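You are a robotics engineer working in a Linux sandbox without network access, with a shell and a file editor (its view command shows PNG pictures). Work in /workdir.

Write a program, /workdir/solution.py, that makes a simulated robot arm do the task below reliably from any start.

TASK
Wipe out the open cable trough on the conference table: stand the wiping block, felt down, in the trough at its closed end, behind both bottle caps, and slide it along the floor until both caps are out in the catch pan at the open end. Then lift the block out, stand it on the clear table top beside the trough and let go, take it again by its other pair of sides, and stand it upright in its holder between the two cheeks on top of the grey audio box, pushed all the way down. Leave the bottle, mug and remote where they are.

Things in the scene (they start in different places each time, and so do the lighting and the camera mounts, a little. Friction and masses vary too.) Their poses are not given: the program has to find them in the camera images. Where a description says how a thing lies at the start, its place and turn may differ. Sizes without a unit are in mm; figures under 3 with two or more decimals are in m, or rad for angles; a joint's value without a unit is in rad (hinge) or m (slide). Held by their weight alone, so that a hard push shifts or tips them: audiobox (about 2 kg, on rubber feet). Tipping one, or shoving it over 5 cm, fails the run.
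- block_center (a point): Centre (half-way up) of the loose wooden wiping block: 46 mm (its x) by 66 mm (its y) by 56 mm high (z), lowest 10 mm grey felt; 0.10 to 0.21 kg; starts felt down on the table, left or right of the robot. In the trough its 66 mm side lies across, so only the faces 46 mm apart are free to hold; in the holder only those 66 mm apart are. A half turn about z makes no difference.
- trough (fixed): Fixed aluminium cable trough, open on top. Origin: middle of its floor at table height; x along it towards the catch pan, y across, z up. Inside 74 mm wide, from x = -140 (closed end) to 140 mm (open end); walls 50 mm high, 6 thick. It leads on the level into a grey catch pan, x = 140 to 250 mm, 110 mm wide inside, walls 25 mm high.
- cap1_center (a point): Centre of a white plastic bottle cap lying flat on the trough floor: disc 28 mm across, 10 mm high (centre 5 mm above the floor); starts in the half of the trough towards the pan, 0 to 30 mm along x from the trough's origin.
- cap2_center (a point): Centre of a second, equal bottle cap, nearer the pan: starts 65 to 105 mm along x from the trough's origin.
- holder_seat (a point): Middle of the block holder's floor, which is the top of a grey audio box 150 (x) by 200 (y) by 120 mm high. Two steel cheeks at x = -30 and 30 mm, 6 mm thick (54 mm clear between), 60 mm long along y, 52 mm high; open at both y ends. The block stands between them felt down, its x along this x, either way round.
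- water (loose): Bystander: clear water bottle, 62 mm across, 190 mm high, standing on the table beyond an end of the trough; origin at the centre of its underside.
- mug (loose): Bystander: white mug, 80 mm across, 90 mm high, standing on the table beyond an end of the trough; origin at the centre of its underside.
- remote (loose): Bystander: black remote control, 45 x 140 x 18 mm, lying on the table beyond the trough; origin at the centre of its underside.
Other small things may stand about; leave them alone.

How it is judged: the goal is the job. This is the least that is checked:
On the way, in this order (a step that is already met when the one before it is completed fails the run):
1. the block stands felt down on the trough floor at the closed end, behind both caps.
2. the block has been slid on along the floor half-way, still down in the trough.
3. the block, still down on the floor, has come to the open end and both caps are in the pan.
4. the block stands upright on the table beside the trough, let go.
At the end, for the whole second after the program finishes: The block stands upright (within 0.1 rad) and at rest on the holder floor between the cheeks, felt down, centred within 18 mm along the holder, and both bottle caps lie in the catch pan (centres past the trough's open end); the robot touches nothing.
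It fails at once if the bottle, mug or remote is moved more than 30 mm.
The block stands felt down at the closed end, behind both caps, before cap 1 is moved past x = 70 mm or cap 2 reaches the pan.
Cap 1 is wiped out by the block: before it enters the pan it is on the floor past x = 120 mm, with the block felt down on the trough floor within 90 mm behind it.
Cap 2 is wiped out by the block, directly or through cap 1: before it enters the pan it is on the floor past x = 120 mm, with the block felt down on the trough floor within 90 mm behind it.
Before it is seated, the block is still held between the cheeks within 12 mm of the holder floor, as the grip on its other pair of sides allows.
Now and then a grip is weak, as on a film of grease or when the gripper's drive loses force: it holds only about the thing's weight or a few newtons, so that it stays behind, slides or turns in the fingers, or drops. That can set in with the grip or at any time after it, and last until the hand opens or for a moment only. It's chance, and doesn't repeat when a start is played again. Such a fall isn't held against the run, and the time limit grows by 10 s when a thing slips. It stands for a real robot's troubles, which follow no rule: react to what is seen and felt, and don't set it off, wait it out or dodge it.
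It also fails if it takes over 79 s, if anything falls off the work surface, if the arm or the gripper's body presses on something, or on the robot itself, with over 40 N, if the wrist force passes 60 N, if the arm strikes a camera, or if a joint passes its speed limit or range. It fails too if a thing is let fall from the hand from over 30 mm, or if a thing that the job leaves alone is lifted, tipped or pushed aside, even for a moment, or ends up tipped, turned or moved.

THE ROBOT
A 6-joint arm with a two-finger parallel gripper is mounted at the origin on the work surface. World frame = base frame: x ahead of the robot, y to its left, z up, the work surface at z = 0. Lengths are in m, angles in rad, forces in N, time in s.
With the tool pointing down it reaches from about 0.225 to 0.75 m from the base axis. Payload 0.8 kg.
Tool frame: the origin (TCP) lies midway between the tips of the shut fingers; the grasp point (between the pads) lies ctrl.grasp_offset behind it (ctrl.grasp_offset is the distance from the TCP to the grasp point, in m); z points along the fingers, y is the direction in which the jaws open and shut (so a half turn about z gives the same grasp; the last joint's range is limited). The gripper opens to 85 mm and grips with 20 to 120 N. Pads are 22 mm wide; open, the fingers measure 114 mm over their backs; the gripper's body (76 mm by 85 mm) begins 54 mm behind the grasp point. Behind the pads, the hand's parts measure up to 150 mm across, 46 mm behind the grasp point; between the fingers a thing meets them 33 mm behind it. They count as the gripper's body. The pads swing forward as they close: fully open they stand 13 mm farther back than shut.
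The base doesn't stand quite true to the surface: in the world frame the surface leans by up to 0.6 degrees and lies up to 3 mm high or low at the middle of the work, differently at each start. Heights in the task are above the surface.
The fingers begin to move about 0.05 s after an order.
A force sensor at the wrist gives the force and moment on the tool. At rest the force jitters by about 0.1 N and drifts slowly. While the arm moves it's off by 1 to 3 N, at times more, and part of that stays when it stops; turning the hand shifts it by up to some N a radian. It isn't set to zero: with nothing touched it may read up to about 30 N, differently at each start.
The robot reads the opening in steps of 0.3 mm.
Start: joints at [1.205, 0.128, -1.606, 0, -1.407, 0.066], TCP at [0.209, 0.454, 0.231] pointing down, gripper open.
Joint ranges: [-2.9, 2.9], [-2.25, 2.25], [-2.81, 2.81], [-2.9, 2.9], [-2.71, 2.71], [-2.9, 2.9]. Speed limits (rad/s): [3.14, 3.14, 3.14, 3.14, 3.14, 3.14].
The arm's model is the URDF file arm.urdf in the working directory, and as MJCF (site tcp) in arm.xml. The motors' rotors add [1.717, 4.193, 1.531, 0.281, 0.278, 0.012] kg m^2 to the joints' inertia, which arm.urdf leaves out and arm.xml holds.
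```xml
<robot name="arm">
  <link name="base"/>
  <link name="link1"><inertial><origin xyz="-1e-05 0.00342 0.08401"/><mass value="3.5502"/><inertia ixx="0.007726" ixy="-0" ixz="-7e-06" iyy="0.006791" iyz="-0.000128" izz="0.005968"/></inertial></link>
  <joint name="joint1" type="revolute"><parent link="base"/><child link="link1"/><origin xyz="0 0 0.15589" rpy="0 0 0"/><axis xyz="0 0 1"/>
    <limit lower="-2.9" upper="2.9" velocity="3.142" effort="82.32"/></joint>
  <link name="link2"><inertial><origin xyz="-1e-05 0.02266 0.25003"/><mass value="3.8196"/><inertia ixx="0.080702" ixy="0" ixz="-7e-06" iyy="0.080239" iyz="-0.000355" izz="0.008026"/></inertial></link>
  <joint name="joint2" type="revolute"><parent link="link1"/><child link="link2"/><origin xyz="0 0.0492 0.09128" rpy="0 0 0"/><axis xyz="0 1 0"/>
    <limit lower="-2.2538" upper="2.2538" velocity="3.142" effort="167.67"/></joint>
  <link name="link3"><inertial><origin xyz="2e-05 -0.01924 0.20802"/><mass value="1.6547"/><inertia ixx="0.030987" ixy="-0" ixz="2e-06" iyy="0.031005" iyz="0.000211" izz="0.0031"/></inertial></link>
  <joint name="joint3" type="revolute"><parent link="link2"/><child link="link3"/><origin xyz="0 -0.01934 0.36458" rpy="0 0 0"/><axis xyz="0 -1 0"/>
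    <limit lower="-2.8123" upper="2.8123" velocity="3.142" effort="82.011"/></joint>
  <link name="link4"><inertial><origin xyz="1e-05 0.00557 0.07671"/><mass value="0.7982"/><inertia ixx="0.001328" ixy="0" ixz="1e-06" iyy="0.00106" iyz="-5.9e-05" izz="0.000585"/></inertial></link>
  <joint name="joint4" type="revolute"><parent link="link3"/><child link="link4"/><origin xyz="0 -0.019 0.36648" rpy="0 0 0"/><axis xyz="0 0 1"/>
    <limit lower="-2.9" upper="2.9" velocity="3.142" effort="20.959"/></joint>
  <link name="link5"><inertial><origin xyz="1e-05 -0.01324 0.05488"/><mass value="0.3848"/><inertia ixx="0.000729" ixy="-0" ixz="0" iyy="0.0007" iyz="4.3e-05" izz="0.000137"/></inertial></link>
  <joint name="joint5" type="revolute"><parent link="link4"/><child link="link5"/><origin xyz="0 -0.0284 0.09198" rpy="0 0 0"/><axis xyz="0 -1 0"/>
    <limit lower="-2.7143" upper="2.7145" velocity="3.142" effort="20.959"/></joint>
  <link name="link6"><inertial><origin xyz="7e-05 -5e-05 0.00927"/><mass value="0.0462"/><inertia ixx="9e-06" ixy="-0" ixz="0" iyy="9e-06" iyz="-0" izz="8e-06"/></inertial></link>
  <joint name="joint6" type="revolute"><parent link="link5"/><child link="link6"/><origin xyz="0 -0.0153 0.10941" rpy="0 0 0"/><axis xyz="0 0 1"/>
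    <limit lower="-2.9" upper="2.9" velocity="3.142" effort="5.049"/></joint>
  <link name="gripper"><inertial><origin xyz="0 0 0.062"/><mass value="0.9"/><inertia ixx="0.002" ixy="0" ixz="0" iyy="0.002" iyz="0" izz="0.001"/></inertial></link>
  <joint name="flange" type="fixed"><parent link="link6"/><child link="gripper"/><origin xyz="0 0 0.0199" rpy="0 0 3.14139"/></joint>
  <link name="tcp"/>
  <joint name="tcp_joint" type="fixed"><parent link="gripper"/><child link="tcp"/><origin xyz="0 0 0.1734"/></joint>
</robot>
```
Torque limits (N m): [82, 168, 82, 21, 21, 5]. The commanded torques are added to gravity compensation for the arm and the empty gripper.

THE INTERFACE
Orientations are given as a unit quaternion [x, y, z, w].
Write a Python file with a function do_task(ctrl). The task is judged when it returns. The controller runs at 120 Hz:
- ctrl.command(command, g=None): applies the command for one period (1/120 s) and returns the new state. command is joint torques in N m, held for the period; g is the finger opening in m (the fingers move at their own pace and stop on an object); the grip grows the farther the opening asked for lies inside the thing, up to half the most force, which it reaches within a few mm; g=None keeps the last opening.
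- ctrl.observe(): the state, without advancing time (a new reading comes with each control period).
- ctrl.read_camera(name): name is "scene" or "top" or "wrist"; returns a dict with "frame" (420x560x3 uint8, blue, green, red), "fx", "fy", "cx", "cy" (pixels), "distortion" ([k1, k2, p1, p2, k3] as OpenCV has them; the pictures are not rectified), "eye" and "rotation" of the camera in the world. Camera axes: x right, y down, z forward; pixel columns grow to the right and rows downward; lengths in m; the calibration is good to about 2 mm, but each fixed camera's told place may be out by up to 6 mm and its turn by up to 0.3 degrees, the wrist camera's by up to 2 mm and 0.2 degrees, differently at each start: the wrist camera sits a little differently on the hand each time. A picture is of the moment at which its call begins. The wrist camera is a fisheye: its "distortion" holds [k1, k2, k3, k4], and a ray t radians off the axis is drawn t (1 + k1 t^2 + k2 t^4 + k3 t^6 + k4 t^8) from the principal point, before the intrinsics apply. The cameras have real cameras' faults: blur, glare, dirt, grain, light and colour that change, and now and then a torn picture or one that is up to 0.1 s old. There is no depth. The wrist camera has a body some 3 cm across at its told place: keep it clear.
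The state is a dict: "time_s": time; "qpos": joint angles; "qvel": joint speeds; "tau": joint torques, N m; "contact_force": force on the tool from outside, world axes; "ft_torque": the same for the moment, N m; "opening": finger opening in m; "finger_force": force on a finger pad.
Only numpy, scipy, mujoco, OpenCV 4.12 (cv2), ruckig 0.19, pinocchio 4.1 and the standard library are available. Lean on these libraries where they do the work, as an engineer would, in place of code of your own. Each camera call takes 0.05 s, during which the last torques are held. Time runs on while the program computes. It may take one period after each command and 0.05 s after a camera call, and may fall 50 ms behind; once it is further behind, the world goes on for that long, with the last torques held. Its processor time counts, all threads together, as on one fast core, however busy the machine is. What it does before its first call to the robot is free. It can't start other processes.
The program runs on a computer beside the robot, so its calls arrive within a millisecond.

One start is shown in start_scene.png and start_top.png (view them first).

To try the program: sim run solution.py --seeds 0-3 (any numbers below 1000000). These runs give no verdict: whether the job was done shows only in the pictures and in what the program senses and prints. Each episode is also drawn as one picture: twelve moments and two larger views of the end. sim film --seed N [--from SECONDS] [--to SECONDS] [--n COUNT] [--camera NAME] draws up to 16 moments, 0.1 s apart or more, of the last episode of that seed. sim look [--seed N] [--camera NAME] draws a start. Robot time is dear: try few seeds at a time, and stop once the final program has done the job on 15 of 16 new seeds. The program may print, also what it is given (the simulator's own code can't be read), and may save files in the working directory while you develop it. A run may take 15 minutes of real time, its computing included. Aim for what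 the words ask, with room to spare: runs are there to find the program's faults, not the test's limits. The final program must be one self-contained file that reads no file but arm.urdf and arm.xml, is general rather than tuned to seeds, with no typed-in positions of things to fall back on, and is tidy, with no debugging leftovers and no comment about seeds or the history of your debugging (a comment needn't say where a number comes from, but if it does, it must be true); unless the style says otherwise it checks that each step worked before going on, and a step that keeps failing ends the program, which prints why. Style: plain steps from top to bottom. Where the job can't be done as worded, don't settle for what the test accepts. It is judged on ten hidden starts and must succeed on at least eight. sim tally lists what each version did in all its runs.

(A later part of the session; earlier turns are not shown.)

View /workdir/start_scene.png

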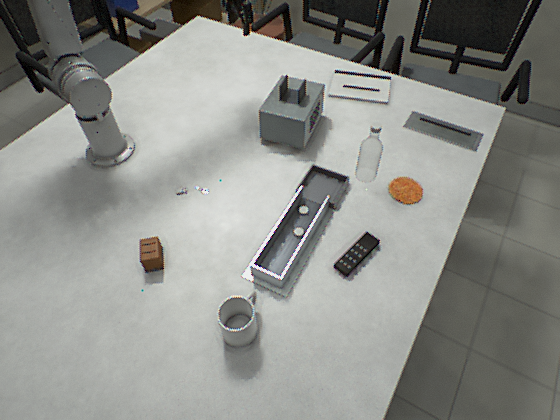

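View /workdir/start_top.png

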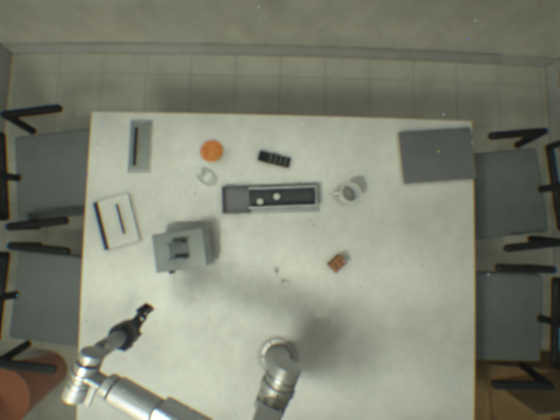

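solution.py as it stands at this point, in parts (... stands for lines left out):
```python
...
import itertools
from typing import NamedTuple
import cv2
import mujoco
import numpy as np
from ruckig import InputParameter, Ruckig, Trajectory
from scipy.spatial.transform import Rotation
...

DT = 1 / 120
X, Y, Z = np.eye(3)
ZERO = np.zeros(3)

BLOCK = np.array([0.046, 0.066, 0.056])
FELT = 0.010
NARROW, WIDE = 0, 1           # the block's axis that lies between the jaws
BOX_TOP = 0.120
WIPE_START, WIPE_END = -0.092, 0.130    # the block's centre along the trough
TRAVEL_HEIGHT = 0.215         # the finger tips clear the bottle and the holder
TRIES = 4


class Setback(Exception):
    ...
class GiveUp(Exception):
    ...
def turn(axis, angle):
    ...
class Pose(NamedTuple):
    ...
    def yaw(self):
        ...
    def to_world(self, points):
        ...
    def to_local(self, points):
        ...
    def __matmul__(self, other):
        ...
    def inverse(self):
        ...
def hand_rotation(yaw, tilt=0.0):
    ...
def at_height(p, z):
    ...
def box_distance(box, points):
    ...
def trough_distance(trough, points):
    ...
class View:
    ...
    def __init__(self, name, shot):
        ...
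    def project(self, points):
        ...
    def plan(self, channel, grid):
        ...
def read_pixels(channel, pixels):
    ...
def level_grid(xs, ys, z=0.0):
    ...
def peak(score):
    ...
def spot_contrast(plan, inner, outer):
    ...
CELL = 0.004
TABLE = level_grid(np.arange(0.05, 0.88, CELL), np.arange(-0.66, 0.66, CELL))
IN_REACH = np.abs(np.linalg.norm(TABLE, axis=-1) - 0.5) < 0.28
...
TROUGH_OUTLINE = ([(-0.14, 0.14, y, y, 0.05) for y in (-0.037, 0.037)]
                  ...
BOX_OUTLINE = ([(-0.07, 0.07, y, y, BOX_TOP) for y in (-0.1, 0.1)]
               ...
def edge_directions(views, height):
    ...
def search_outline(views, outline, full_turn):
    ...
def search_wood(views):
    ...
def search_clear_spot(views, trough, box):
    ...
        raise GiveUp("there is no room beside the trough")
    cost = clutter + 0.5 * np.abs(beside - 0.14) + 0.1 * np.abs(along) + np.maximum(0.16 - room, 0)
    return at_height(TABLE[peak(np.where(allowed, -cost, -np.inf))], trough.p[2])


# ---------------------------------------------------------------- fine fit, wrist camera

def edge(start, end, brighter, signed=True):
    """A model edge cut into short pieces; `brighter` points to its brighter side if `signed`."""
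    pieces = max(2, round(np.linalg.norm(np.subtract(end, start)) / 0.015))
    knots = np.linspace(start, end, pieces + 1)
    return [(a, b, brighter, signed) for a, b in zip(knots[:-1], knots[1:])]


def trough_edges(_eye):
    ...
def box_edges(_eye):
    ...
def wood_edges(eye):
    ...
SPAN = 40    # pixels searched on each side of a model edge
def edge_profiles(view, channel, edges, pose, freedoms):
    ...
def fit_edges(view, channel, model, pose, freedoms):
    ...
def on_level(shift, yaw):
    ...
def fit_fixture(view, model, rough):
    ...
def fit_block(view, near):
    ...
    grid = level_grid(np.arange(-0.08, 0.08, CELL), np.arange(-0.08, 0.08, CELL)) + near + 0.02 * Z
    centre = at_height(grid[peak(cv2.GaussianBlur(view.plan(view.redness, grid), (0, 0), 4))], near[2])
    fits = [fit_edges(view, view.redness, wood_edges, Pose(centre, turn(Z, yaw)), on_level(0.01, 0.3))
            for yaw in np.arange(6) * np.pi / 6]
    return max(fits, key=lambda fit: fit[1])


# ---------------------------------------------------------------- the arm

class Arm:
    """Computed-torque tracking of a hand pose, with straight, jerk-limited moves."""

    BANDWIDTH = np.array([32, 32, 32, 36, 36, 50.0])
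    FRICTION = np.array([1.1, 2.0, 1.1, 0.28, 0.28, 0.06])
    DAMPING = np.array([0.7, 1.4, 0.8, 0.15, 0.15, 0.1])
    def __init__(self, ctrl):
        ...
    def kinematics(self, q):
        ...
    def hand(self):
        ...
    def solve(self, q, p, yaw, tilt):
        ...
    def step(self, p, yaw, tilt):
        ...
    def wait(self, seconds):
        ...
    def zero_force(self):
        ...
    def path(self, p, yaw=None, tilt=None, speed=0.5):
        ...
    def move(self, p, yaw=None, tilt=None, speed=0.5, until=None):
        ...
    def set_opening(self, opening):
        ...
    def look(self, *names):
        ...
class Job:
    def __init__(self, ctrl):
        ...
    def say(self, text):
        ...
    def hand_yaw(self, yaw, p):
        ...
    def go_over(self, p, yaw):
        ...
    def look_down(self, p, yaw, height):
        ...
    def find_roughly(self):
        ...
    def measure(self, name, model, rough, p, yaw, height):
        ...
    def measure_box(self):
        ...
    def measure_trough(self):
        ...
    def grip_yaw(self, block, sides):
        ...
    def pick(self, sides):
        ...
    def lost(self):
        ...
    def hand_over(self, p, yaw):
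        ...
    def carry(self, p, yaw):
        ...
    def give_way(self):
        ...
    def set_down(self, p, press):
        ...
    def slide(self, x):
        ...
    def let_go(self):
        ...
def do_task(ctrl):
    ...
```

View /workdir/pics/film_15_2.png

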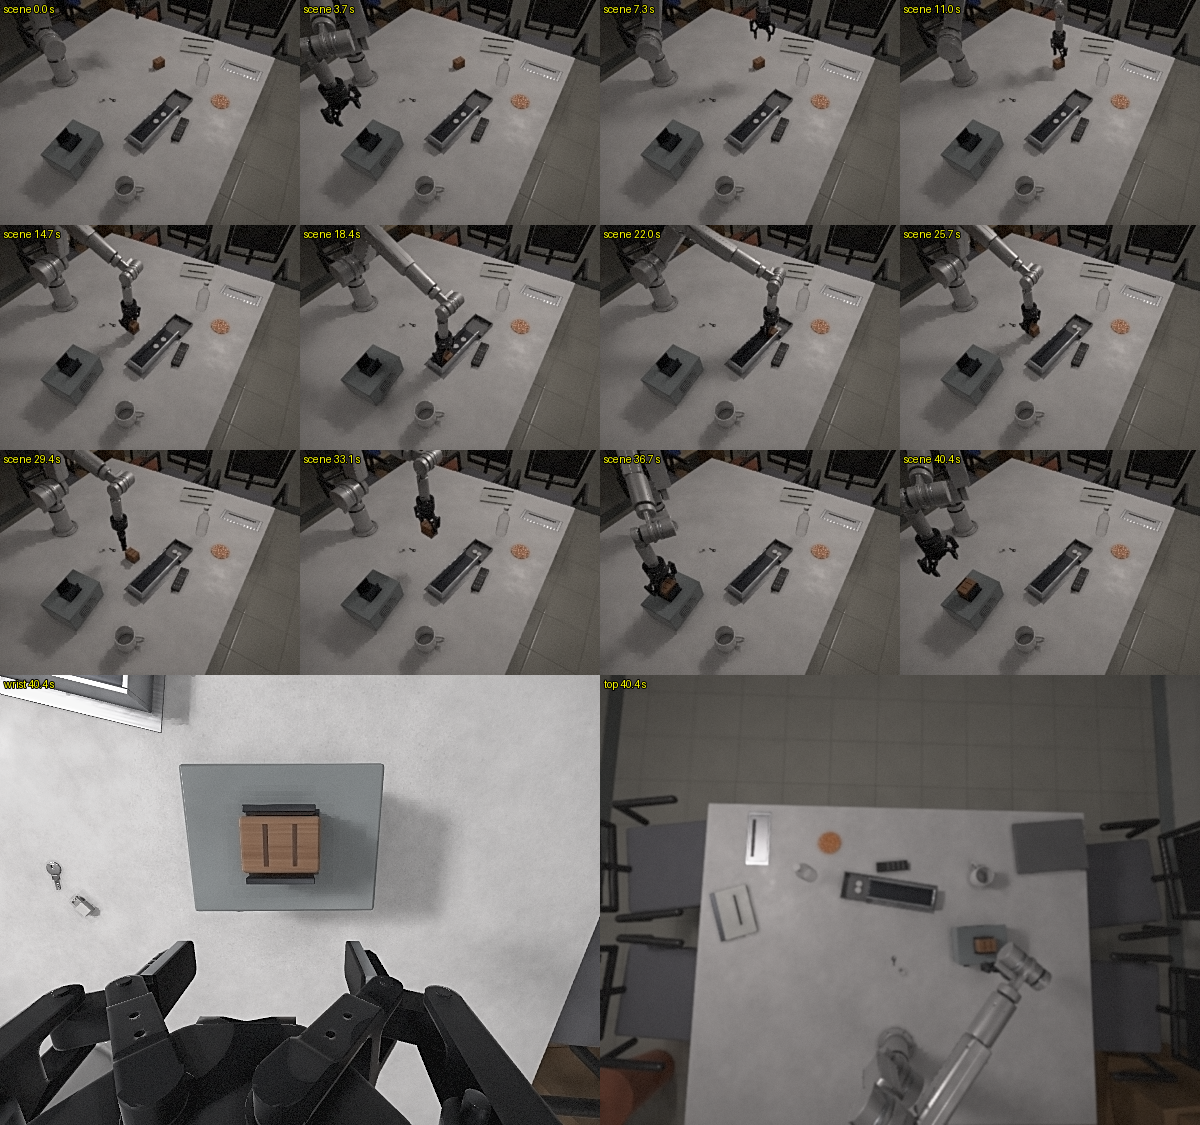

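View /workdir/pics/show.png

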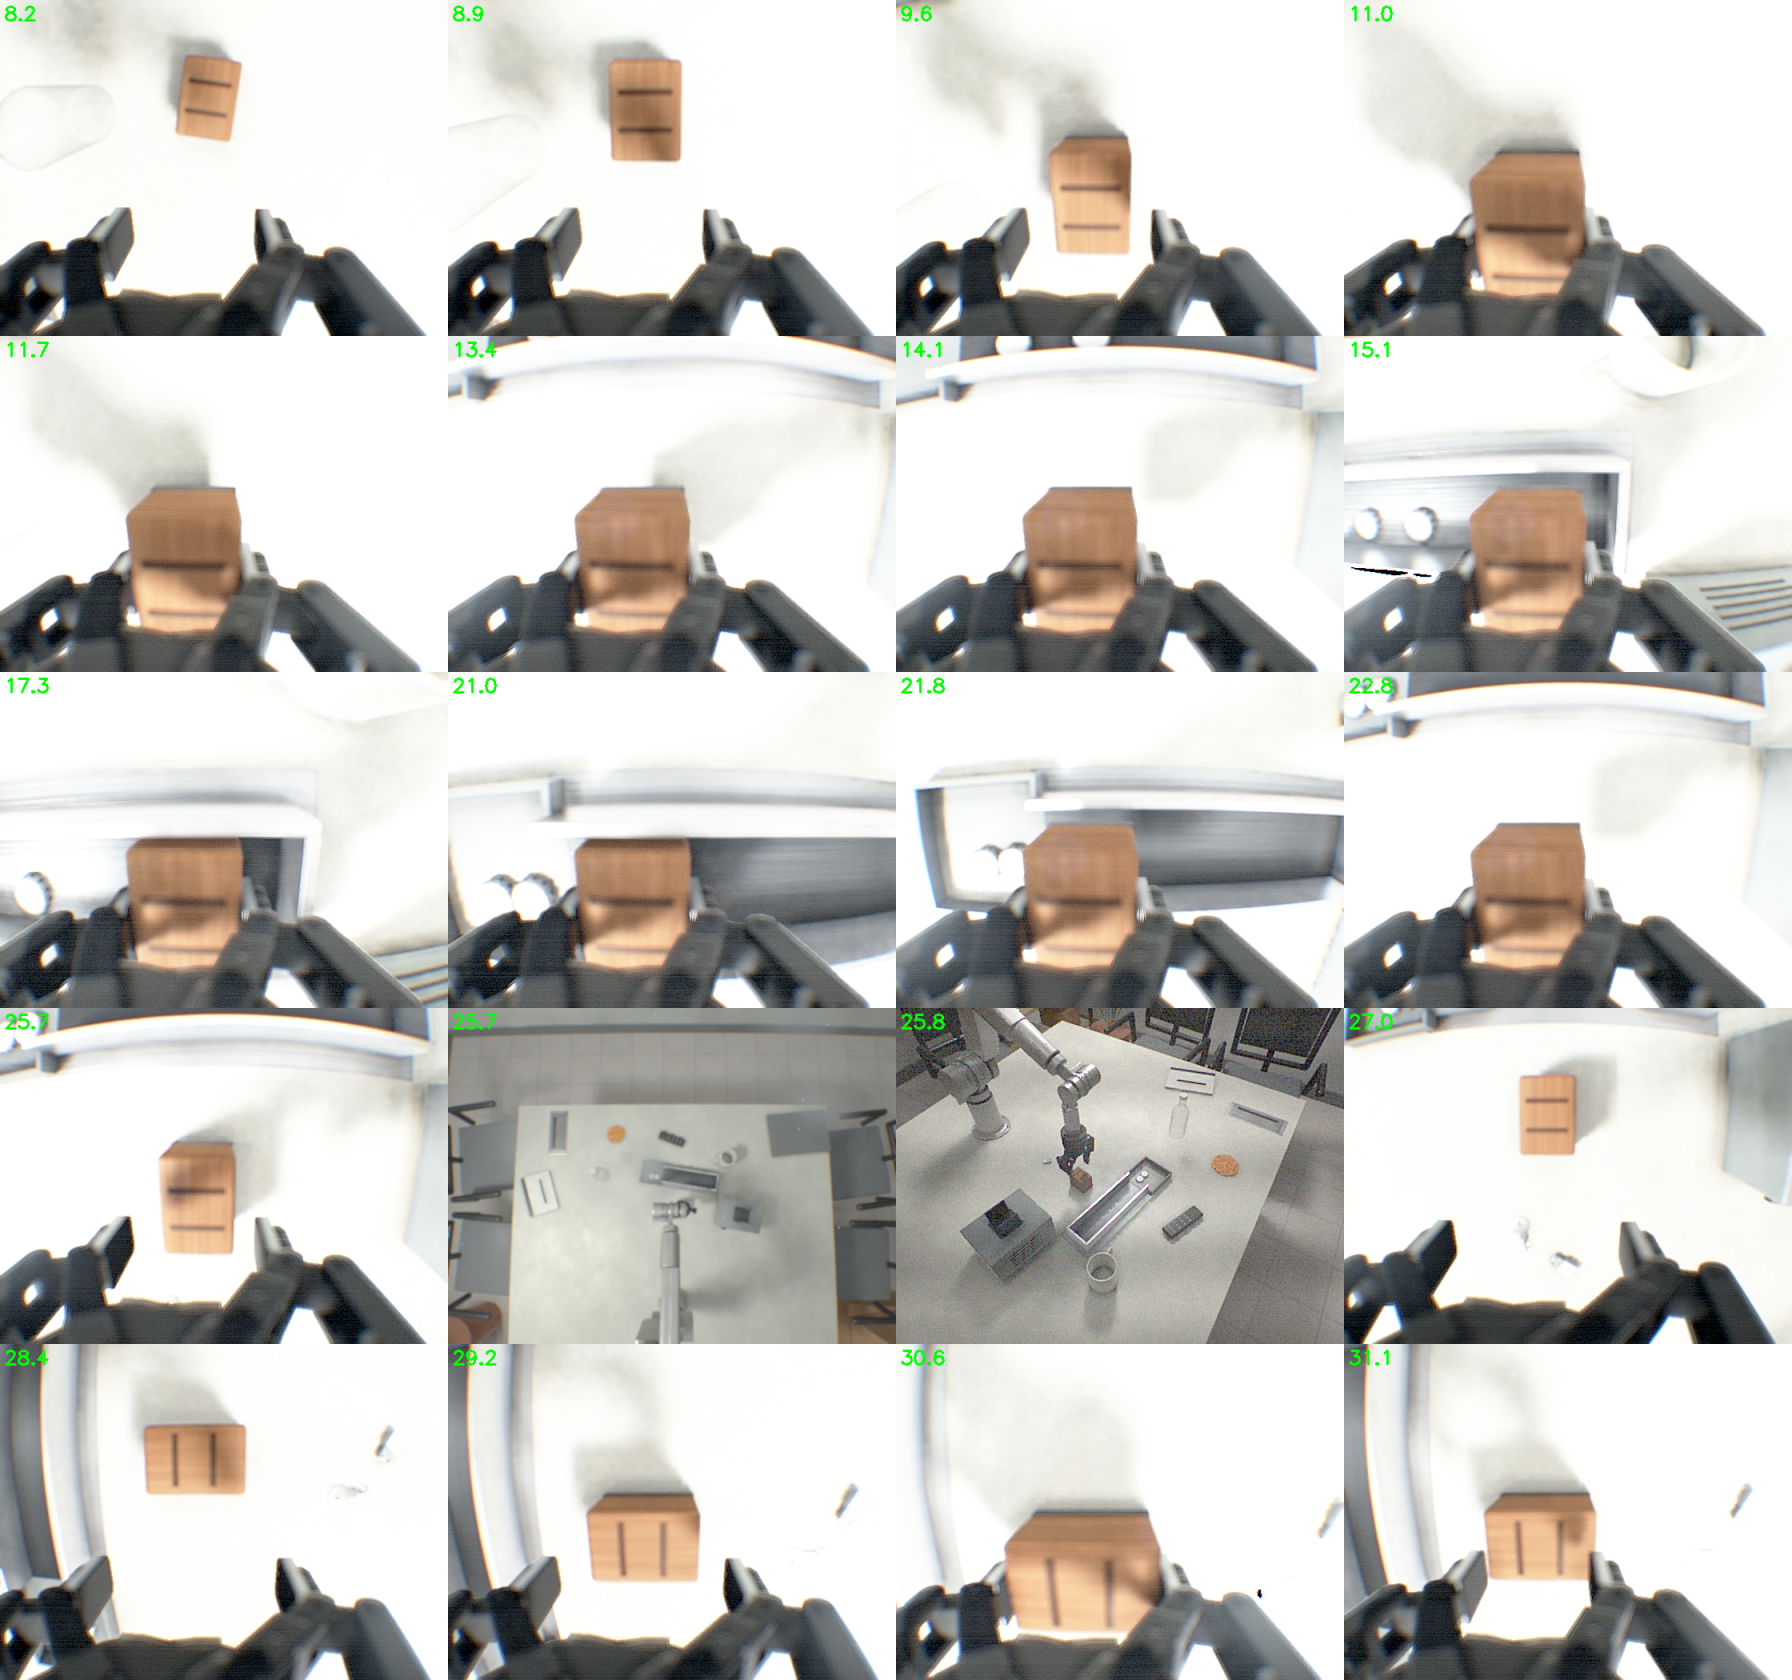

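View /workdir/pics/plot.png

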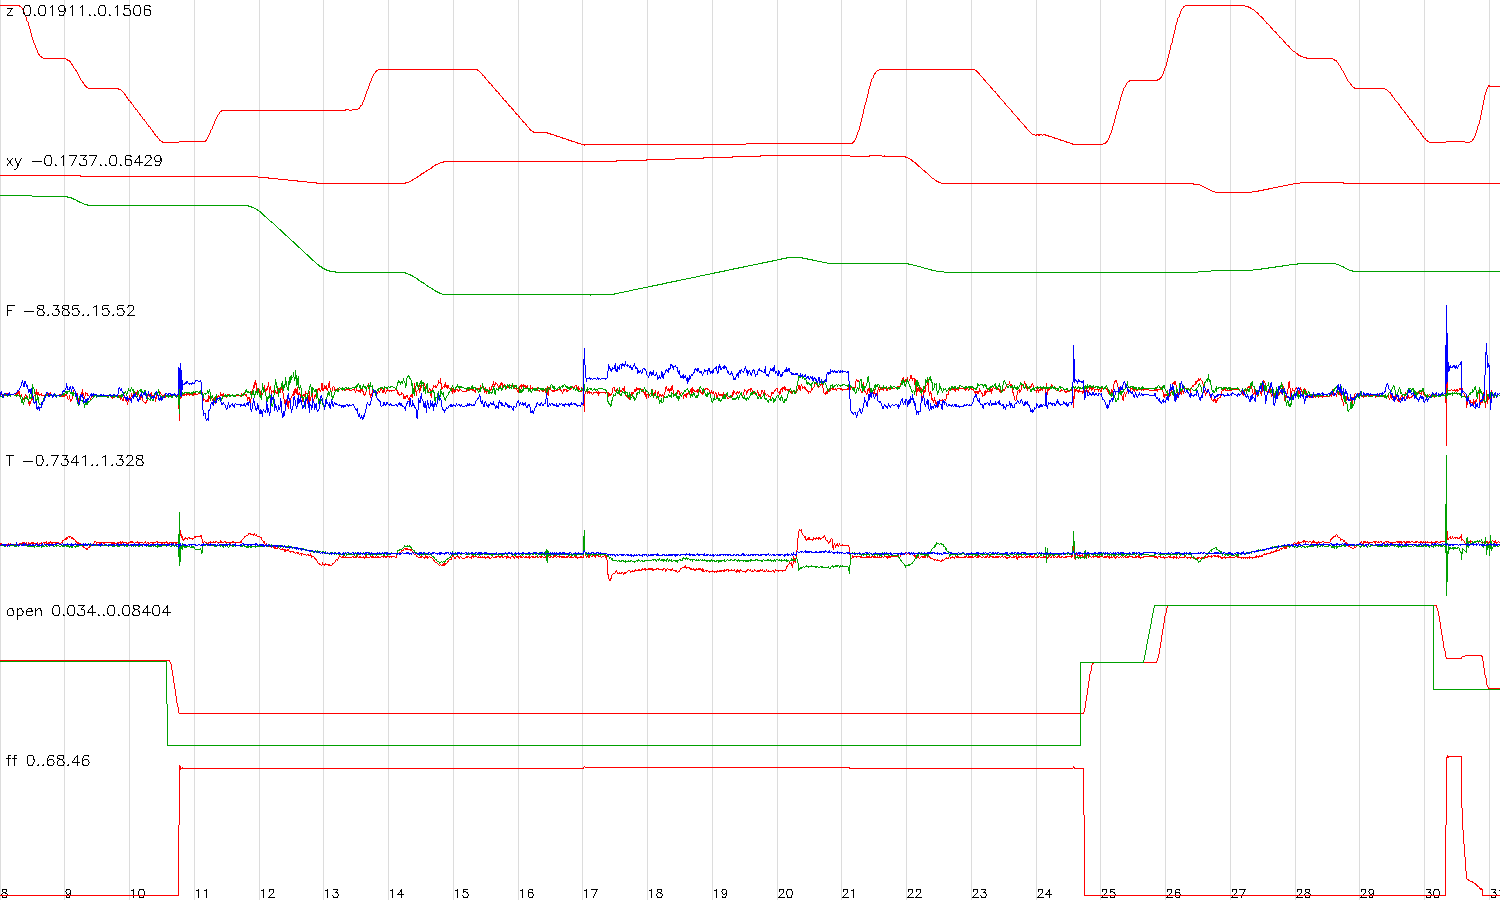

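```bash
cd /workdir; cat > dev/t4.py <<'E'
import sys,pickle;sys.path.insert(0,'.')
from solution import *
out=[]
for s,t,c in [(0,8.9,[.518,.3489,.0275]),(1,8.1,[.3839,-.4,.024]),(2,10.4,[.4286,.3837,.021])]:
    d=pickle.load(open(f'data/s{s}.pkl','rb'))
    n,r,st=min(d['pics'],key=lambda p:abs(p[2]['time_s']-t));v=View(n,r)
    b,m=fit_block(v,np.array(c))
    g=np.arange(-40,40.01,.2)/1000
    G=b.to_world(level_grid(g,g,.028));im=v.plan(v.image,G);out.append(im/im.max()*255)
    gr=im[...,2]
    py=gr[140:260].mean(0);print([round(g[k+np.argmin(py[k:k+100])]*1000,1) for k in (100,200)], np.round(py[235:280:2]), np.round(gr[90:125:2,255]))
cv2.imwrite('pics/show.png',np.hstack(out))
E
python dev/t4.py
```

View /workdir/pics/show.png

```text
[np.float64(-12.0), np.float64(12.6)] [89. 90. 88. 89. 89. 87. 84. 77. 72. 68. 63. 57. 50. 46. 44. 45. 51. 58.
 65. 71. 77. 84. 90.] [129. 126. 130. 127. 124. 121. 116. 112. 111. 109. 103.  97.  93.  88.
  83.  79.  77.  76.]
[np.float64(-12.0), np.float64(12.8)] [37. 37. 37. 37. 37. 36. 34. 32. 29. 26. 24. 19. 16. 14. 13. 13. 15. 18.
 21. 25. 28. 31. 34.] [33. 32. 34. 33. 33. 33. 31. 30. 30. 31. 28. 28. 27. 26. 26. 25. 25. 26.]
[np.float64(-14.0), np.float64(11.6)] [99. 98. 94. 90. 86. 81. 75. 68. 62. 57. 53. 51. 52. 57. 65. 71. 76. 82.
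 87. 92. 97. 99. 99.] [ 93.  97. 100. 101. 101. 101. 101.  99.  95.  90.  85.  80.  75.  69.
  62.  55.  53.  53.]
[ WARN:0@0.693] global loadsave.cpp:1063 imwrite_ Unsupported depth image for selected encoder is fallbacked to CV_8U.
```

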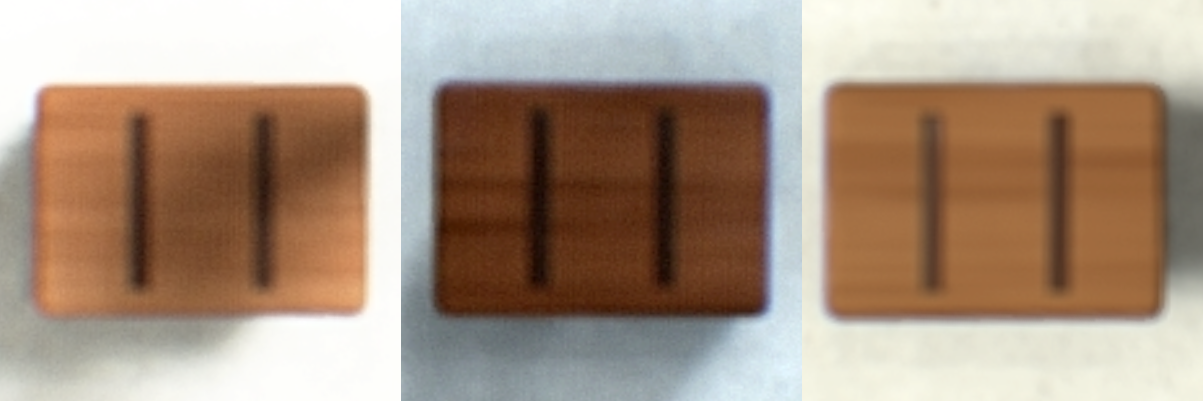

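```bash
cd /workdir; python - <<'E'
s=open('solution.py').read()
a=s.index('def edge(start'); b=s.index('# ---------------------------------------------------------------- the arm')
new='''class Piece(NamedTuple):
    """A short piece of a model's edge."""
    start: np.ndarray
    end: np.ndarray
    across: np.ndarray    # points to the brighter (or redder) side
    signed: bool          # False if either side may be the brighter
    in_colour: bool       # sought in the redness, not in the grey picture


def edge(start, end, across, signed=True, in_colour=False):
    count = max(2, round(np.linalg.norm(np.subtract(end, start)) / 0.015))
    knots = np.linspace(start, end, count + 1)
    return [Piece(a, b, across, signed, in_colour) for a, b in zip(knots[:-1], knots[1:])]


def trough_edges(_eye):
    edges = 2 * edge((-0.14, -0.033, 0.05), (-0.14, 0.033, 0.05), -X)
    edges += edge((-0.146, -0.033, 0.05), (-0.146, 0.033, 0.05), X)
    edges += edge((0.14, -0.025, 0), (0.14, 0.025, 0), X)
    for s in (-1, 1):
        edges += edge((-0.135, s * 0.037, 0.05), (0.135, s * 0.037, 0.05), s * Y)
        edges += edge((-0.135, s * 0.043, 0.05), (0.135, s * 0.043, 0.05), -s * Y)
    return edges


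def box_edges(_eye):
    edges = []
    for s in (-1, 1):
        edges += edge((s * 0.0745, -0.092, BOX_TOP), (s * 0.0745, 0.092, BOX_TOP), X, signed=False)
        edges += edge((-0.068, s * 0.0995, BOX_TOP), (0.068, s * 0.0995, BOX_TOP), Y, signed=False)
        edges += 2 * edge((s * 0.033, -0.028, 0.172), (s * 0.033, 0.028, 0.172), s * X)
    return edges


def outline_edges(corners, eye, **kind):
    """The outline of a cuboid, given by two opposite corners, as seen from `eye`."""
    sees = np.array([eye < corners[0], eye > corners[1]])
    edges = []
    for i, j, k in ((0, 1, 2), (1, 2, 0), (2, 0, 1)):
        for a, b in itertools.product((0, 1), repeat=2):
            if sees[a, i] != sees[b, j]:
                ends = corners.copy()
                ends[:, i], ends[:, j] = corners[a, i], corners[b, j]
                ends[:, k] += (0.003, -0.003)
                edges += edge(*ends, corners.mean(0) - ends.mean(0), **kind)
    return edges


def groove_edges(eye):
    """The two dark grooves across the block's top."""
    top, edges = BLOCK[2] / 2, []
    if eye[2] > top + 0.2 * np.linalg.norm(eye):
        for y, s in itertools.product((-0.0125, 0.0125), (-1, 1)):
            edges += edge((-0.016, y + s * 0.002, top), (0.016, y + s * 0.002, top), s * Y)
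    return edges


def felt_edges(eye):
    """The part of the block's outline that the felt's underside makes."""
    outline = outline_edges(np.array([-BLOCK, BLOCK]) / 2, eye, signed=False)
    return [piece for piece in outline if piece.start[2] == piece.end[2] < 0]


def block_edges(eye):
    return outline_edges(WOOD, eye, in_colour=True) + groove_edges(eye)


SPAN = 40    # pixels searched on each side of a model edge


def edge_profiles(view, edges, pose, freedoms):
    """For each piece in view: the picture's slope across it, and pixels moved per unit freedom."""
    start, end, across, signed, in_colour = map(np.array, zip(*edges))
    start, end, across = start @ pose.R.T, end @ pose.R.T, across @ pose.R.T
    middle, tiny = (start + end) / 2, 1e-4
    nudges = [across] + [shift + np.cross(axis, middle) for shift, axis, _ in freedoms]
    points = np.array([start, end, middle] + [middle + tiny * nudge for nudge in nudges])
    a, b, centre, *nudged = view.project(pose.p + points)
    length = np.linalg.norm(b - a, axis=1)
    normal = (b - a)[:, ::-1] * [1, -1] / length[:, None]
    rates = np.sum((nudged - centre) * normal, -1).T / tiny
    side = np.sign(rates[:, :1])
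    along = centre[:, None] + np.linspace(-0.45, 0.45, 8)[:, None] * (b - a)[:, None]
    pixels = along[:, :, None] + np.arange(-SPAN, SPAN + 1)[:, None] * (side * normal)[:, None, None]
    grey, redness = (read_pixels(channel, np.vstack(pixels)).reshape(pixels.shape[:3]).mean(1)
                     for channel in (view.grey, view.redness))
    slope = np.gradient(np.where(in_colour[:, None], redness, grey), axis=1)
    slope = np.where(signed[:, None], np.maximum(slope, 0), np.abs(slope))
    seen = (np.abs(centre - view.K[:2, 2]) < view.K[:2, 2] - 4).all(1) & (length > 3)
    return slope[seen], (side * rates[:, 1:])[seen]


def fit_edges(view, model, pose, freedoms, scales=(1, 0.35, 0.12)):
    """Coarse-to-fine search for the pose that lays a model's edges on the picture's.

    A freedom is (shift direction, turn axis, range). Returns the pose and a match from 0 to 1.
    """
    directions = np.array([freedom[:2] for freedom in freedoms])
    grid = np.array(list(itertools.product(*[np.linspace(-f[2], f[2], 9) for f in freedoms])))
    for scale in scales:
        edges = model(pose.to_local(view.pose.p))
        slope, rates = edge_profiles(view, edges, pose, freedoms) if edges else ([], [])
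        if len(slope) < 2:
            return pose, 0.0
        slope = cv2.GaussianBlur(slope / (slope.max(1, keepdims=True) + 0.015), (9, 1), 0.5 + scale)
        offsets = (scale * grid @ rates.T + SPAN).astype(np.float32)
        pieces = np.tile(np.arange(len(slope), dtype=np.float32), (len(grid), 1))
        match = cv2.remap(slope, offsets, pieces, cv2.INTER_CUBIC).mean(1)
        shift, rotation = np.tensordot(scale * grid[np.argmax(match)], directions, 1)
        pose = Pose(pose.p + shift, cv2.Rodrigues(rotation)[0] @ pose.R)
    return pose, match.max()


def on_level(shift, yaw):
    return [(X, ZERO, shift), (Y, ZERO, shift), (ZERO, Z, yaw)]


def fit_fixture(view, model, rough):
    pose, _ = fit_edges(view, model, rough, on_level(0.016, 0.06))
    return fit_edges(view, model, pose, on_level(0.004, 0.015) + [(Z, ZERO, 0.008)])


def fit_block(view, near):
    """The upright block whose centre is about at `near`."""
    grid = level_grid(np.arange(-0.08, 0.08, CELL), np.arange(-0.08, 0.08, CELL)) + near + 0.02 * Z
    centre = at_height(grid[peak(cv2.GaussianBlur(view.plan(view.redness, grid), (0, 0), 4))], near[2])
    fits = [fit_edges(view, block_edges, Pose(centre, turn(Z, yaw)), on_level(0.01, 0.3))
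            for yaw in np.arange(6) * np.pi / 6]
    return fit_edges(view, block_edges, max(fits, key=lambda fit: fit[1])[0], on_level(0.003, 0.05))


'''
s=s[:a]+new+s[b:]
s=s.replace("NARROW, WIDE = 0, 1","WOOD = np.array([-BLOCK / 2 + FELT * Z + 0.0004, BLOCK / 2 - 0.0004])    # less its rounded edges\nNARROW, WIDE = 0, 1")
open('solution.py','w').write(s)
E
cat > dev/common.py <<'E'
import sys,pickle;sys.path.insert(0,'.')
from solution import *
np.set_printoptions(precision=1,suppress=True)
_m=mujoco.MjModel.from_xml_path('arm.xml');_d=mujoco.MjData(_m)
def fk(q):
    _d.qpos[:]=q;mujoco.mj_kinematics(_m,_d);return Pose(_d.site_xpos[0].copy(),_d.site_xmat[0].reshape(3,3).copy())
def draw(view,edges,pose):
    im=np.clip((view.image/view.image.max())**0.7*255,0,255).astype(np.uint8)
    for e in edges:
        u=view.project(pose.to_world(np.array([e[0],e[0]*.5+e[1]*.5])))
        cv2.line(im,tuple(np.rint(u[0]*16).astype(int)),tuple(np.rint(u[1]*16).astype(int)),(0,255,0),1,cv2.LINE_AA,4)
    return im
def mont(ims,n=4,fn='pics/show.png'):
    ims=list(ims)
    while len(ims)%n: ims.append(ims[0]*0)
    cv2.imwrite(fn,np.vstack([np.hstack(ims[i:i+n]) for i in range(0,len(ims),n)]))
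E
cat > dev/t5.py <<'E'
from common import *
ims=[]
for s in range(3):
    d=pickle.load(open(f'data/s{s}.pkl','rb'));print(s)
    for n,r,st in d['pics']:
        if st['finger_force']<20 or n!='wrist': continue
        v=View(n,r);h=fk(st['qpos'])
        held=Pose(np.array([0,0,-.0085]),np.diag([1.,-1,-1])@turn(Z,np.pi/2 if st['opening']<.055 else 0))
        b=h@held
        fr=[(h.R[:,0],ZERO,.006),(h.R[:,1],ZERO,.002),(h.R[:,2],ZERO,.008),(ZERO,h.R[:,1],.12)]
        b,m=fit_edges(v,block_edges,b,fr); g=fit_edges(v,groove_edges,b,on_level(.001,.01),(1,))[1]
        l=h.inverse()@b
        print(round(st['time_s'],1),l.p*1000,round(np.degrees(l.R[0,2]),1),round(m,2),round(g,2))
        ims.append(draw(v,block_edges(b.to_local(v.pose.p)),b)[120:,90:390])
mont(ims,6)
E
python dev/t5.py
```

View /workdir/pics/show.png

```text
0
11.0 [-1.2  0.3 -8.5] -2.3 0.54 0.51
11.7 [-1.5  0.4 -8.3] -1.7 0.54 0.5
13.4 [-1.8  0.8 -7.3] -2.7 0.54 0.44
14.1 [-1.8  0.6 -7.6] -2.1 0.53 0.43
15.1 [-1.   0.8 -9.2] -2.5 0.57 0.46
17.3 [ -4.    1.3 -15.9] 10.1 0.45 0.27
21.0 [ -4.5   1.2 -15. ] 9.9 0.44 0.28
21.8 [-1.3  0.9 -8.7] -1.1 0.55 0.43
22.8 [-1.8  0.6 -7.8] -1.7 0.54 0.44
30.6 [-1.8 -0.2 -4. ] -0.8 0.62 0.55
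1
10.2 [-0.6 -1.2 -8.4] -3.0 0.55 0.45
10.9 [-0.8 -1.4 -8.4] -3.0 0.52 0.45
12.7 [-0.6 -1.3 -9.2] -3.3 0.51 0.4
13.4 [-0.6 -1.5 -7.4] -4.9 0.49 0.36
14.4 [  0.2  -1.  -10.7] -3.6 0.58 0.38
16.6 [ -3.8  -0.3 -15.2] 9.0 0.49 0.24
20.4 [ -2.8  -0.4 -15.2] 7.7 0.49 0.25
21.1 [ -0.   -0.9 -10. ] -3.6 0.52 0.35
22.2 [-0.5 -1.5 -8. ] -4.3 0.49 0.37
30.1 [-0.5 -1.4 -6.3] -0.0 0.69 0.6
31.2 [-1.2 -1.9 -5.7] 0.2 0.66 0.54
33.0 [ -0.4  -1.1 -12.3] -10.1 0.42 0.2
2
12.5 [ -0.4   0.3 -11.6] -2.3 0.52 0.48
13.1 [ -0.3   0.2 -11.6] -2.1 0.53 0.48
14.7 [ -0.5   0.3 -11.6] -1.7 0.51 0.4
15.3 [ -0.7   0.1 -11.1] -1.3 0.49 0.37
16.4 [  1.9   0.3 -16.3] -0.6 0.51 0.37
18.6 [  2.3   0.6 -17. ] -1.6 0.37 0.4
22.4 [-6.4 -2.4 -9.8] 7.0 0.36 0.38
23.1 [  0.3   0.9 -13.2] -3.0 0.49 0.36
24.2 [ -0.7   0.1 -11.1] -1.3 0.49 0.37
32.2 [-0.7 -0.1 -9.3] -2.5 0.62 0.55
33.4 [-0.7  0.  -9.1] -1.3 0.63 0.53
34.9 [-0.5 -0.1 -8.4] -1.1 0.62 0.49
```

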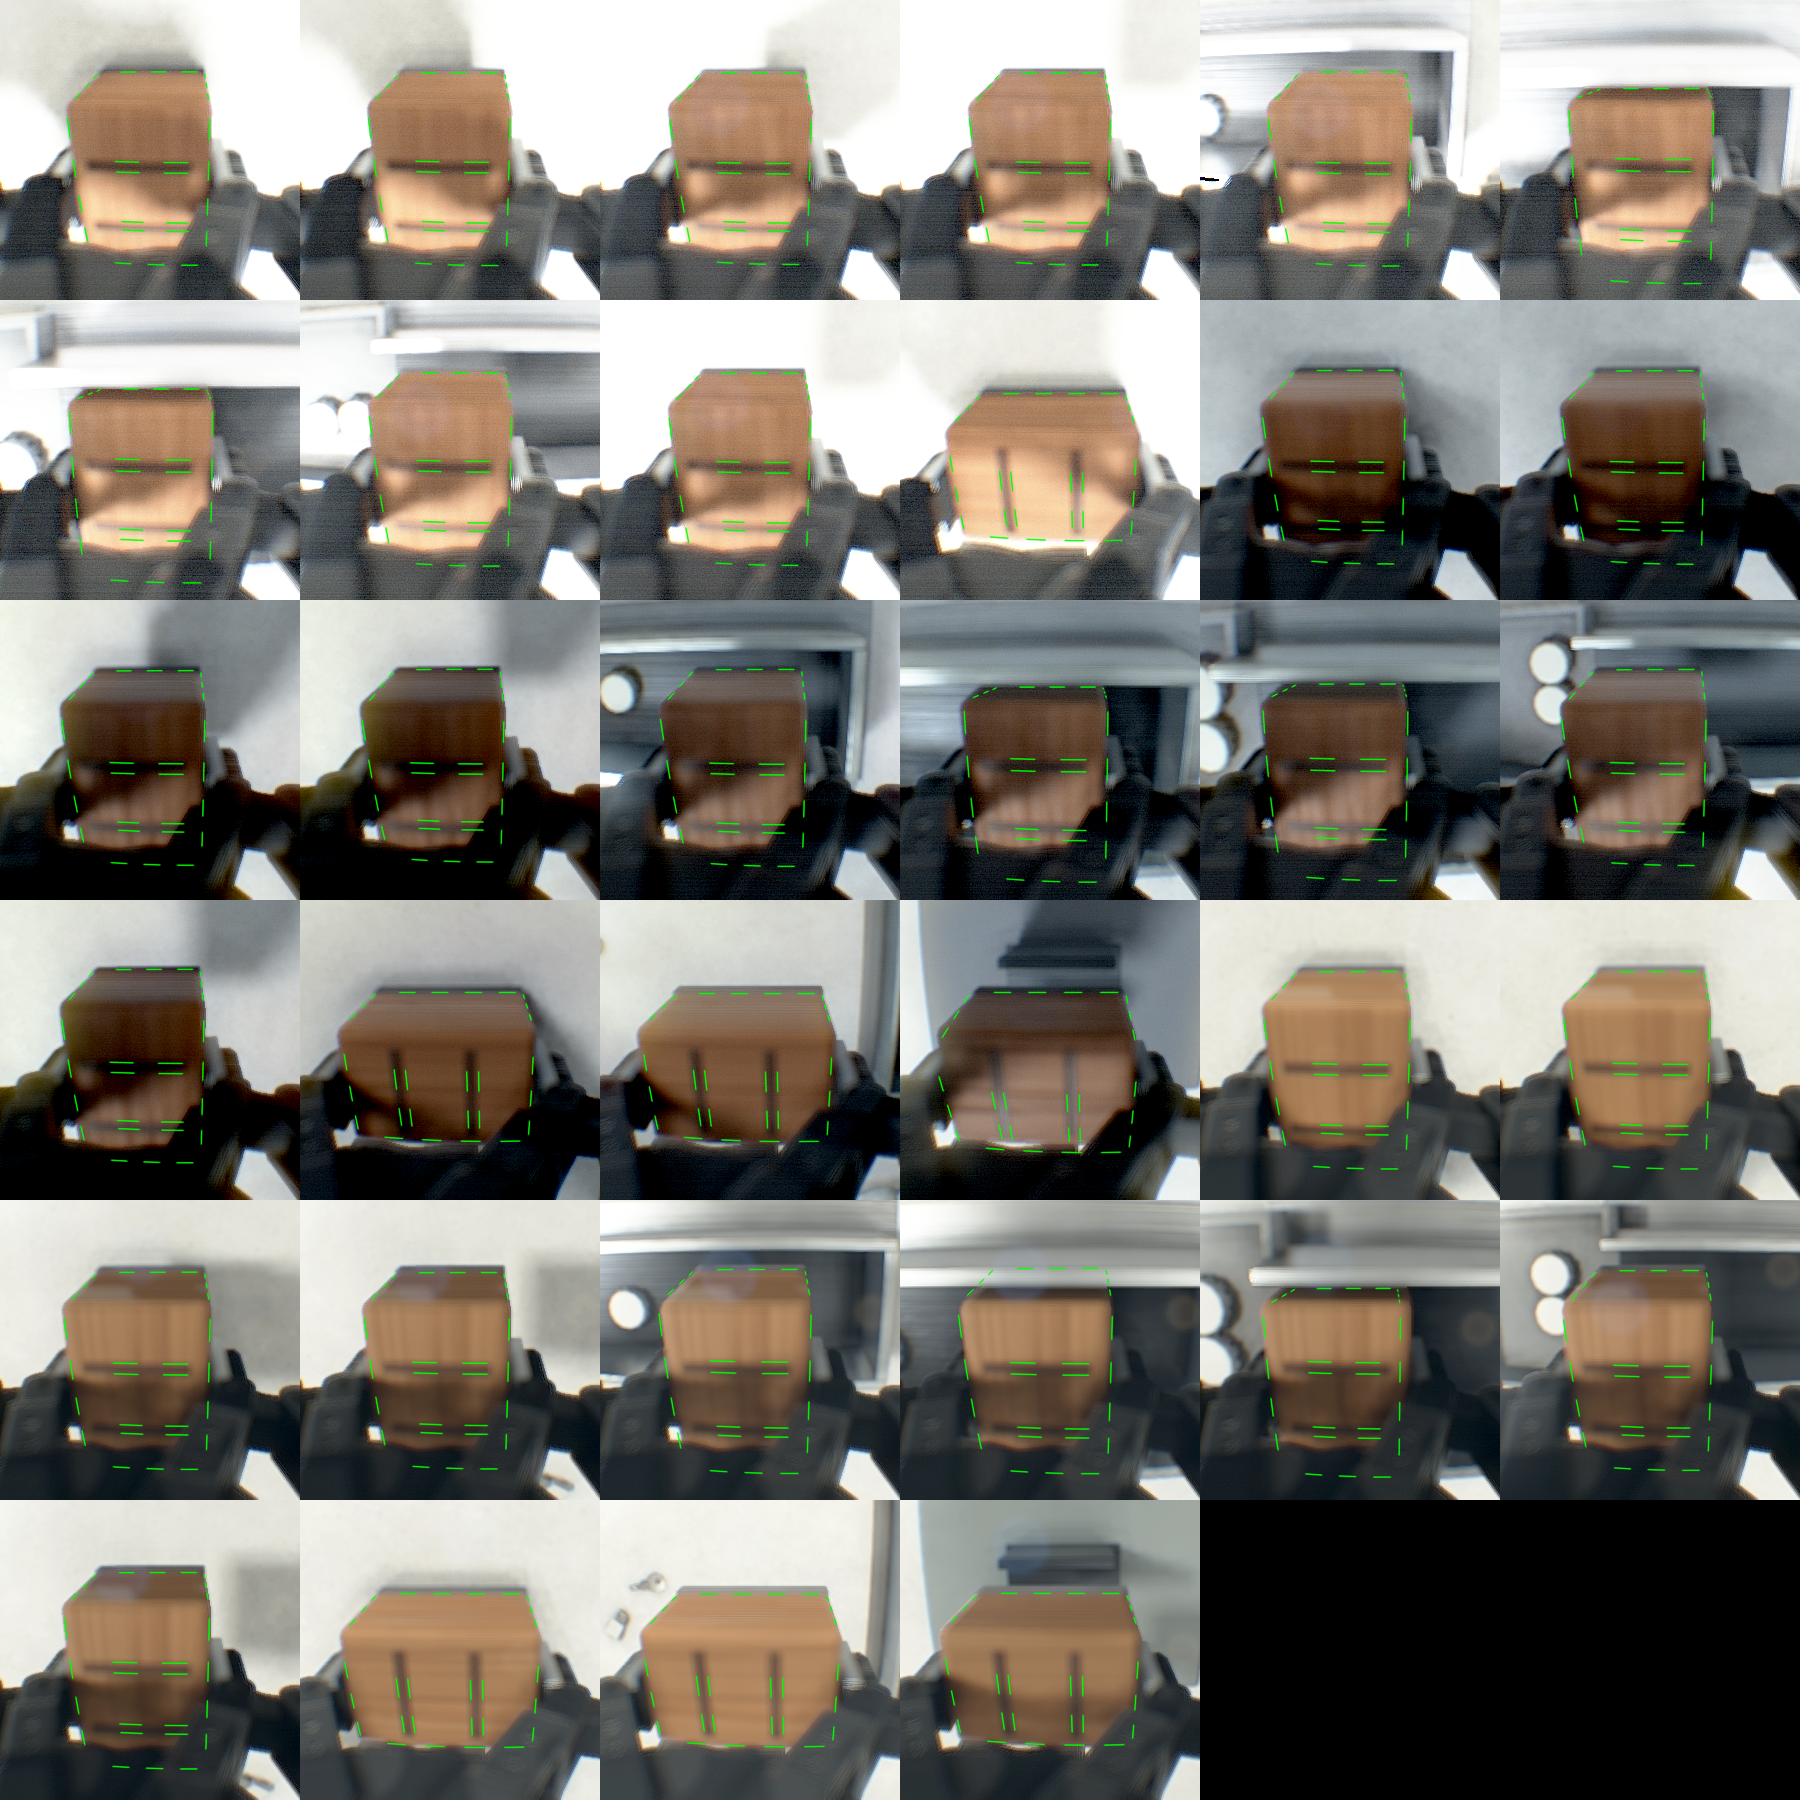

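```bash
cd /workdir; cat > dev/t5.py <<'E'
from common import *
import time
def test(v,h,b):
    x,y,z=h.R.T
    p0,m0=fit_edges(v,block_edges,b,[(x,ZERO,.0015),(y,ZERO,.002),(z,ZERO,.005)],(1,.25))
    p1,m1=fit_edges(v,block_edges,p0,[(x,ZERO,.006),(z,ZERO,.016),(ZERO,y,.3)],(1,.4,.2))
    return '%.2f/%.2f'%(m0,m0/m1)
for s in range(3):
    d=pickle.load(open(f'data/s{s}.pkl','rb'));print(s)
    for n,r,st in d['pics']:
        if st['finger_force']<20 or n!='wrist': continue
        v=View(n,r);h=fk(st['qpos'])
        held=Pose(np.array([0,0,-.0085]),np.diag([1.,-1,-1])@turn(Z,np.pi/2 if st['opening']<.055 else 0))
        piv=Pose(np.array([0,0,-.022]),np.eye(3))
        t=time.process_time()
        print('%.1f'%st['time_s'],test(v,h,h@held),'| z',*[test(v,h,h@Pose(-dz*Z,np.eye(3))@held) for dz in (.01,.015,.025)],'| pitch',*[test(v,h,h@piv@Pose(ZERO,turn(Y,a))@piv.inverse()@held) for a in (-.4,-.2,-.1,.1,.2,.4)],round((time.process_time()-t)/10,3))
E
python dev/t5.py
```

```text
0
11.0 0.51/0.95 | z 0.45/0.84 0.30/0.60 0.28/0.53 | pitch 0.34/0.91 0.31/0.57 0.41/0.75 0.45/0.84 0.34/0.64 0.33/0.83 0.013
11.7 0.52/0.98 | z 0.45/0.85 0.30/0.58 0.30/0.62 | pitch 0.35/0.94 0.31/0.58 0.39/0.75 0.44/0.82 0.34/0.64 0.33/0.85 0.007
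13.4 0.52/0.96 | z 0.42/0.82 0.29/0.63 0.31/0.67 | pitch 0.38/0.96 0.33/0.64 0.40/0.74 0.43/0.79 0.33/0.62 0.34/0.89 0.007
14.1 0.51/0.99 | z 0.42/0.86 0.31/0.71 0.33/0.76 | pitch 0.39/0.99 0.30/0.58 0.41/0.79 0.41/0.80 0.34/0.65 0.34/0.80 0.007
15.1 0.54/0.96 | z 0.50/0.89 0.33/0.59 0.30/0.61 | pitch 0.37/1.01 0.31/0.55 0.41/0.73 0.49/0.87 0.36/0.63 0.36/1.05 0.007
17.3 0.37/0.84 | z 0.33/0.75 0.33/0.85 0.34/0.76 | pitch 0.35/0.80 0.41/0.92 0.38/0.86 0.38/1.00 0.33/0.87 0.31/0.99 0.007
21.0 0.36/0.84 | z 0.31/0.74 0.29/0.86 0.32/0.75 | pitch 0.35/0.81 0.40/0.93 0.36/0.84 0.37/0.97 0.32/0.84 0.30/0.94 0.007
21.8 0.54/1.00 | z 0.47/0.87 0.32/0.62 0.31/0.70 | pitch 0.36/0.98 0.30/0.56 0.40/0.74 0.46/0.85 0.36/0.66 0.35/1.04 0.007
22.8 0.52/0.98 | z 0.41/0.81 0.31/0.66 0.32/0.72 | pitch 0.38/0.95 0.33/0.67 0.40/0.76 0.41/0.78 0.33/0.62 0.34/0.80 0.007
30.6 0.61/0.99 | z 0.41/0.71 0.34/0.58 0.22/0.41 | pitch 0.48/0.95 0.46/0.76 0.52/0.84 0.48/0.78 0.43/0.69 0.43/0.71 0.007
1
10.2 0.47/0.88 | z 0.47/0.87 0.35/0.65 0.27/0.50 | pitch 0.26/0.57 0.32/0.59 0.40/0.75 0.46/0.86 0.39/0.74 0.30/0.56 0.008
10.9 0.46/0.89 | z 0.43/0.86 0.36/0.92 0.27/0.52 | pitch 0.27/0.68 0.31/0.60 0.38/0.78 0.44/0.87 0.35/0.71 0.28/0.56 0.008
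12.7 0.48/0.95 | z 0.41/0.89 0.35/0.98 0.28/0.57 | pitch 0.31/0.83 0.28/0.55 0.40/0.78 0.45/0.90 0.35/0.70 0.31/0.61 0.008
13.4 0.46/0.95 | z 0.35/0.93 0.28/0.60 0.29/0.61 | pitch 0.25/0.57 0.29/0.61 0.39/0.80 0.46/0.96 0.34/0.70 0.29/0.59 0.007
14.4 0.52/0.92 | z 0.50/0.92 0.36/0.95 0.31/0.55 | pitch 0.32/0.84 0.30/0.53 0.40/0.72 0.50/0.88 0.37/0.65 0.34/0.79 0.007
16.6 0.39/0.81 | z 0.36/0.76 0.33/0.68 0.30/0.63 | pitch 0.36/0.75 0.45/0.91 0.43/0.90 0.37/0.76 0.33/0.70 0.34/0.98 0.007
20.4 0.40/0.84 | z 0.37/0.78 0.34/0.73 0.33/0.70 | pitch 0.30/0.65 0.43/0.92 0.46/0.96 0.37/0.78 0.33/0.70 0.32/0.98 0.008
21.1 0.47/0.91 | z 0.45/0.87 0.28/0.57 0.27/0.54 | pitch 0.25/0.55 0.32/0.63 0.39/0.75 0.46/0.90 0.34/0.66 0.33/0.81 0.007
22.2 0.45/0.93 | z 0.34/0.91 0.29/0.61 0.29/0.61 | pitch 0.24/0.55 0.28/0.58 0.39/0.81 0.46/0.96 0.35/0.71 0.30/0.67 0.007
30.1 0.68/1.00 | z 0.47/0.70 0.34/0.54 0.24/0.44 | pitch 0.54/0.87 0.50/0.75 0.62/0.92 0.57/0.85 0.52/0.77 0.48/0.72 0.007
31.2 0.66/1.01 | z 0.50/0.78 0.34/0.56 0.25/0.38 | pitch 0.49/0.76 0.48/0.75 0.59/0.89 0.59/0.89 0.53/0.81 0.45/0.69 0.007
33.0 0.43/0.98 | z 0.37/0.83 0.34/0.75 0.26/0.61 | pitch 0.34/0.86 0.37/0.84 0.36/0.82 0.39/0.88 0.40/0.93 0.28/0.62 0.007
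2
12.5 0.49/0.95 | z 0.49/0.95 0.41/0.81 0.26/0.51 | pitch 0.28/0.69 0.28/0.55 0.38/0.74 0.46/0.88 0.31/0.60 0.30/0.58 0.007
13.1 0.50/0.96 | z 0.50/0.96 0.40/0.80 0.27/0.52 | pitch 0.29/0.71 0.28/0.55 0.39/0.73 0.46/0.87 0.31/0.59 0.30/0.57 0.007
14.7 0.49/0.97 | z 0.49/0.97 0.37/0.77 0.28/0.59 | pitch 0.33/0.84 0.28/0.56 0.38/0.75 0.43/0.85 0.32/0.63 0.35/0.70 0.007
15.3 0.48/0.99 | z 0.47/0.96 0.33/0.69 0.27/0.60 | pitch 0.33/0.76 0.27/0.56 0.37/0.77 0.43/0.88 0.32/0.66 0.35/0.89 0.007
16.4 0.49/0.96 | z 0.51/0.99 0.49/0.96 0.34/0.66 | pitch 0.30/0.75 0.26/0.70 0.40/0.84 0.45/0.89 0.37/0.73 0.36/0.72 0.007
18.6 0.32/0.97 | z 0.37/0.99 0.37/1.00 0.27/0.73 | pitch 0.27/0.72 0.33/0.91 0.31/0.83 0.35/0.94 0.29/0.78 0.31/0.84 0.008
22.4 0.35/0.86 | z 0.36/0.88 0.35/0.87 0.28/0.69 | pitch 0.30/0.74 0.36/0.93 0.34/0.89 0.34/0.95 0.29/0.88 0.32/0.91 0.007
23.1 0.47/0.98 | z 0.47/0.98 0.44/0.92 0.29/0.64 | pitch 0.31/0.89 0.26/0.61 0.39/0.83 0.43/0.90 0.35/0.79 0.36/0.99 0.007
24.2 0.48/0.99 | z 0.47/0.98 0.33/0.68 0.27/0.60 | pitch 0.33/0.77 0.28/0.57 0.38/0.77 0.43/0.88 0.32/0.66 0.35/0.89 0.007
32.2 0.59/0.98 | z 0.55/0.90 0.37/0.63 0.21/0.35 | pitch 0.45/0.87 0.47/0.77 0.49/0.81 0.59/0.98 0.50/0.86 0.42/0.72 0.008
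33.4 0.62/0.99 | z 0.56/0.91 0.39/0.65 0.21/0.34 | pitch 0.46/0.92 0.47/0.74 0.52/0.83 0.59/0.96 0.52/0.87 0.44/0.73 0.008
34.9 0.61/0.99 | z 0.55/0.90 0.38/0.96 0.21/0.35 | pitch 0.43/0.88 0.46/0.75 0.52/0.86 0.58/0.96 0.48/0.79 0.42/0.70 0.007
```

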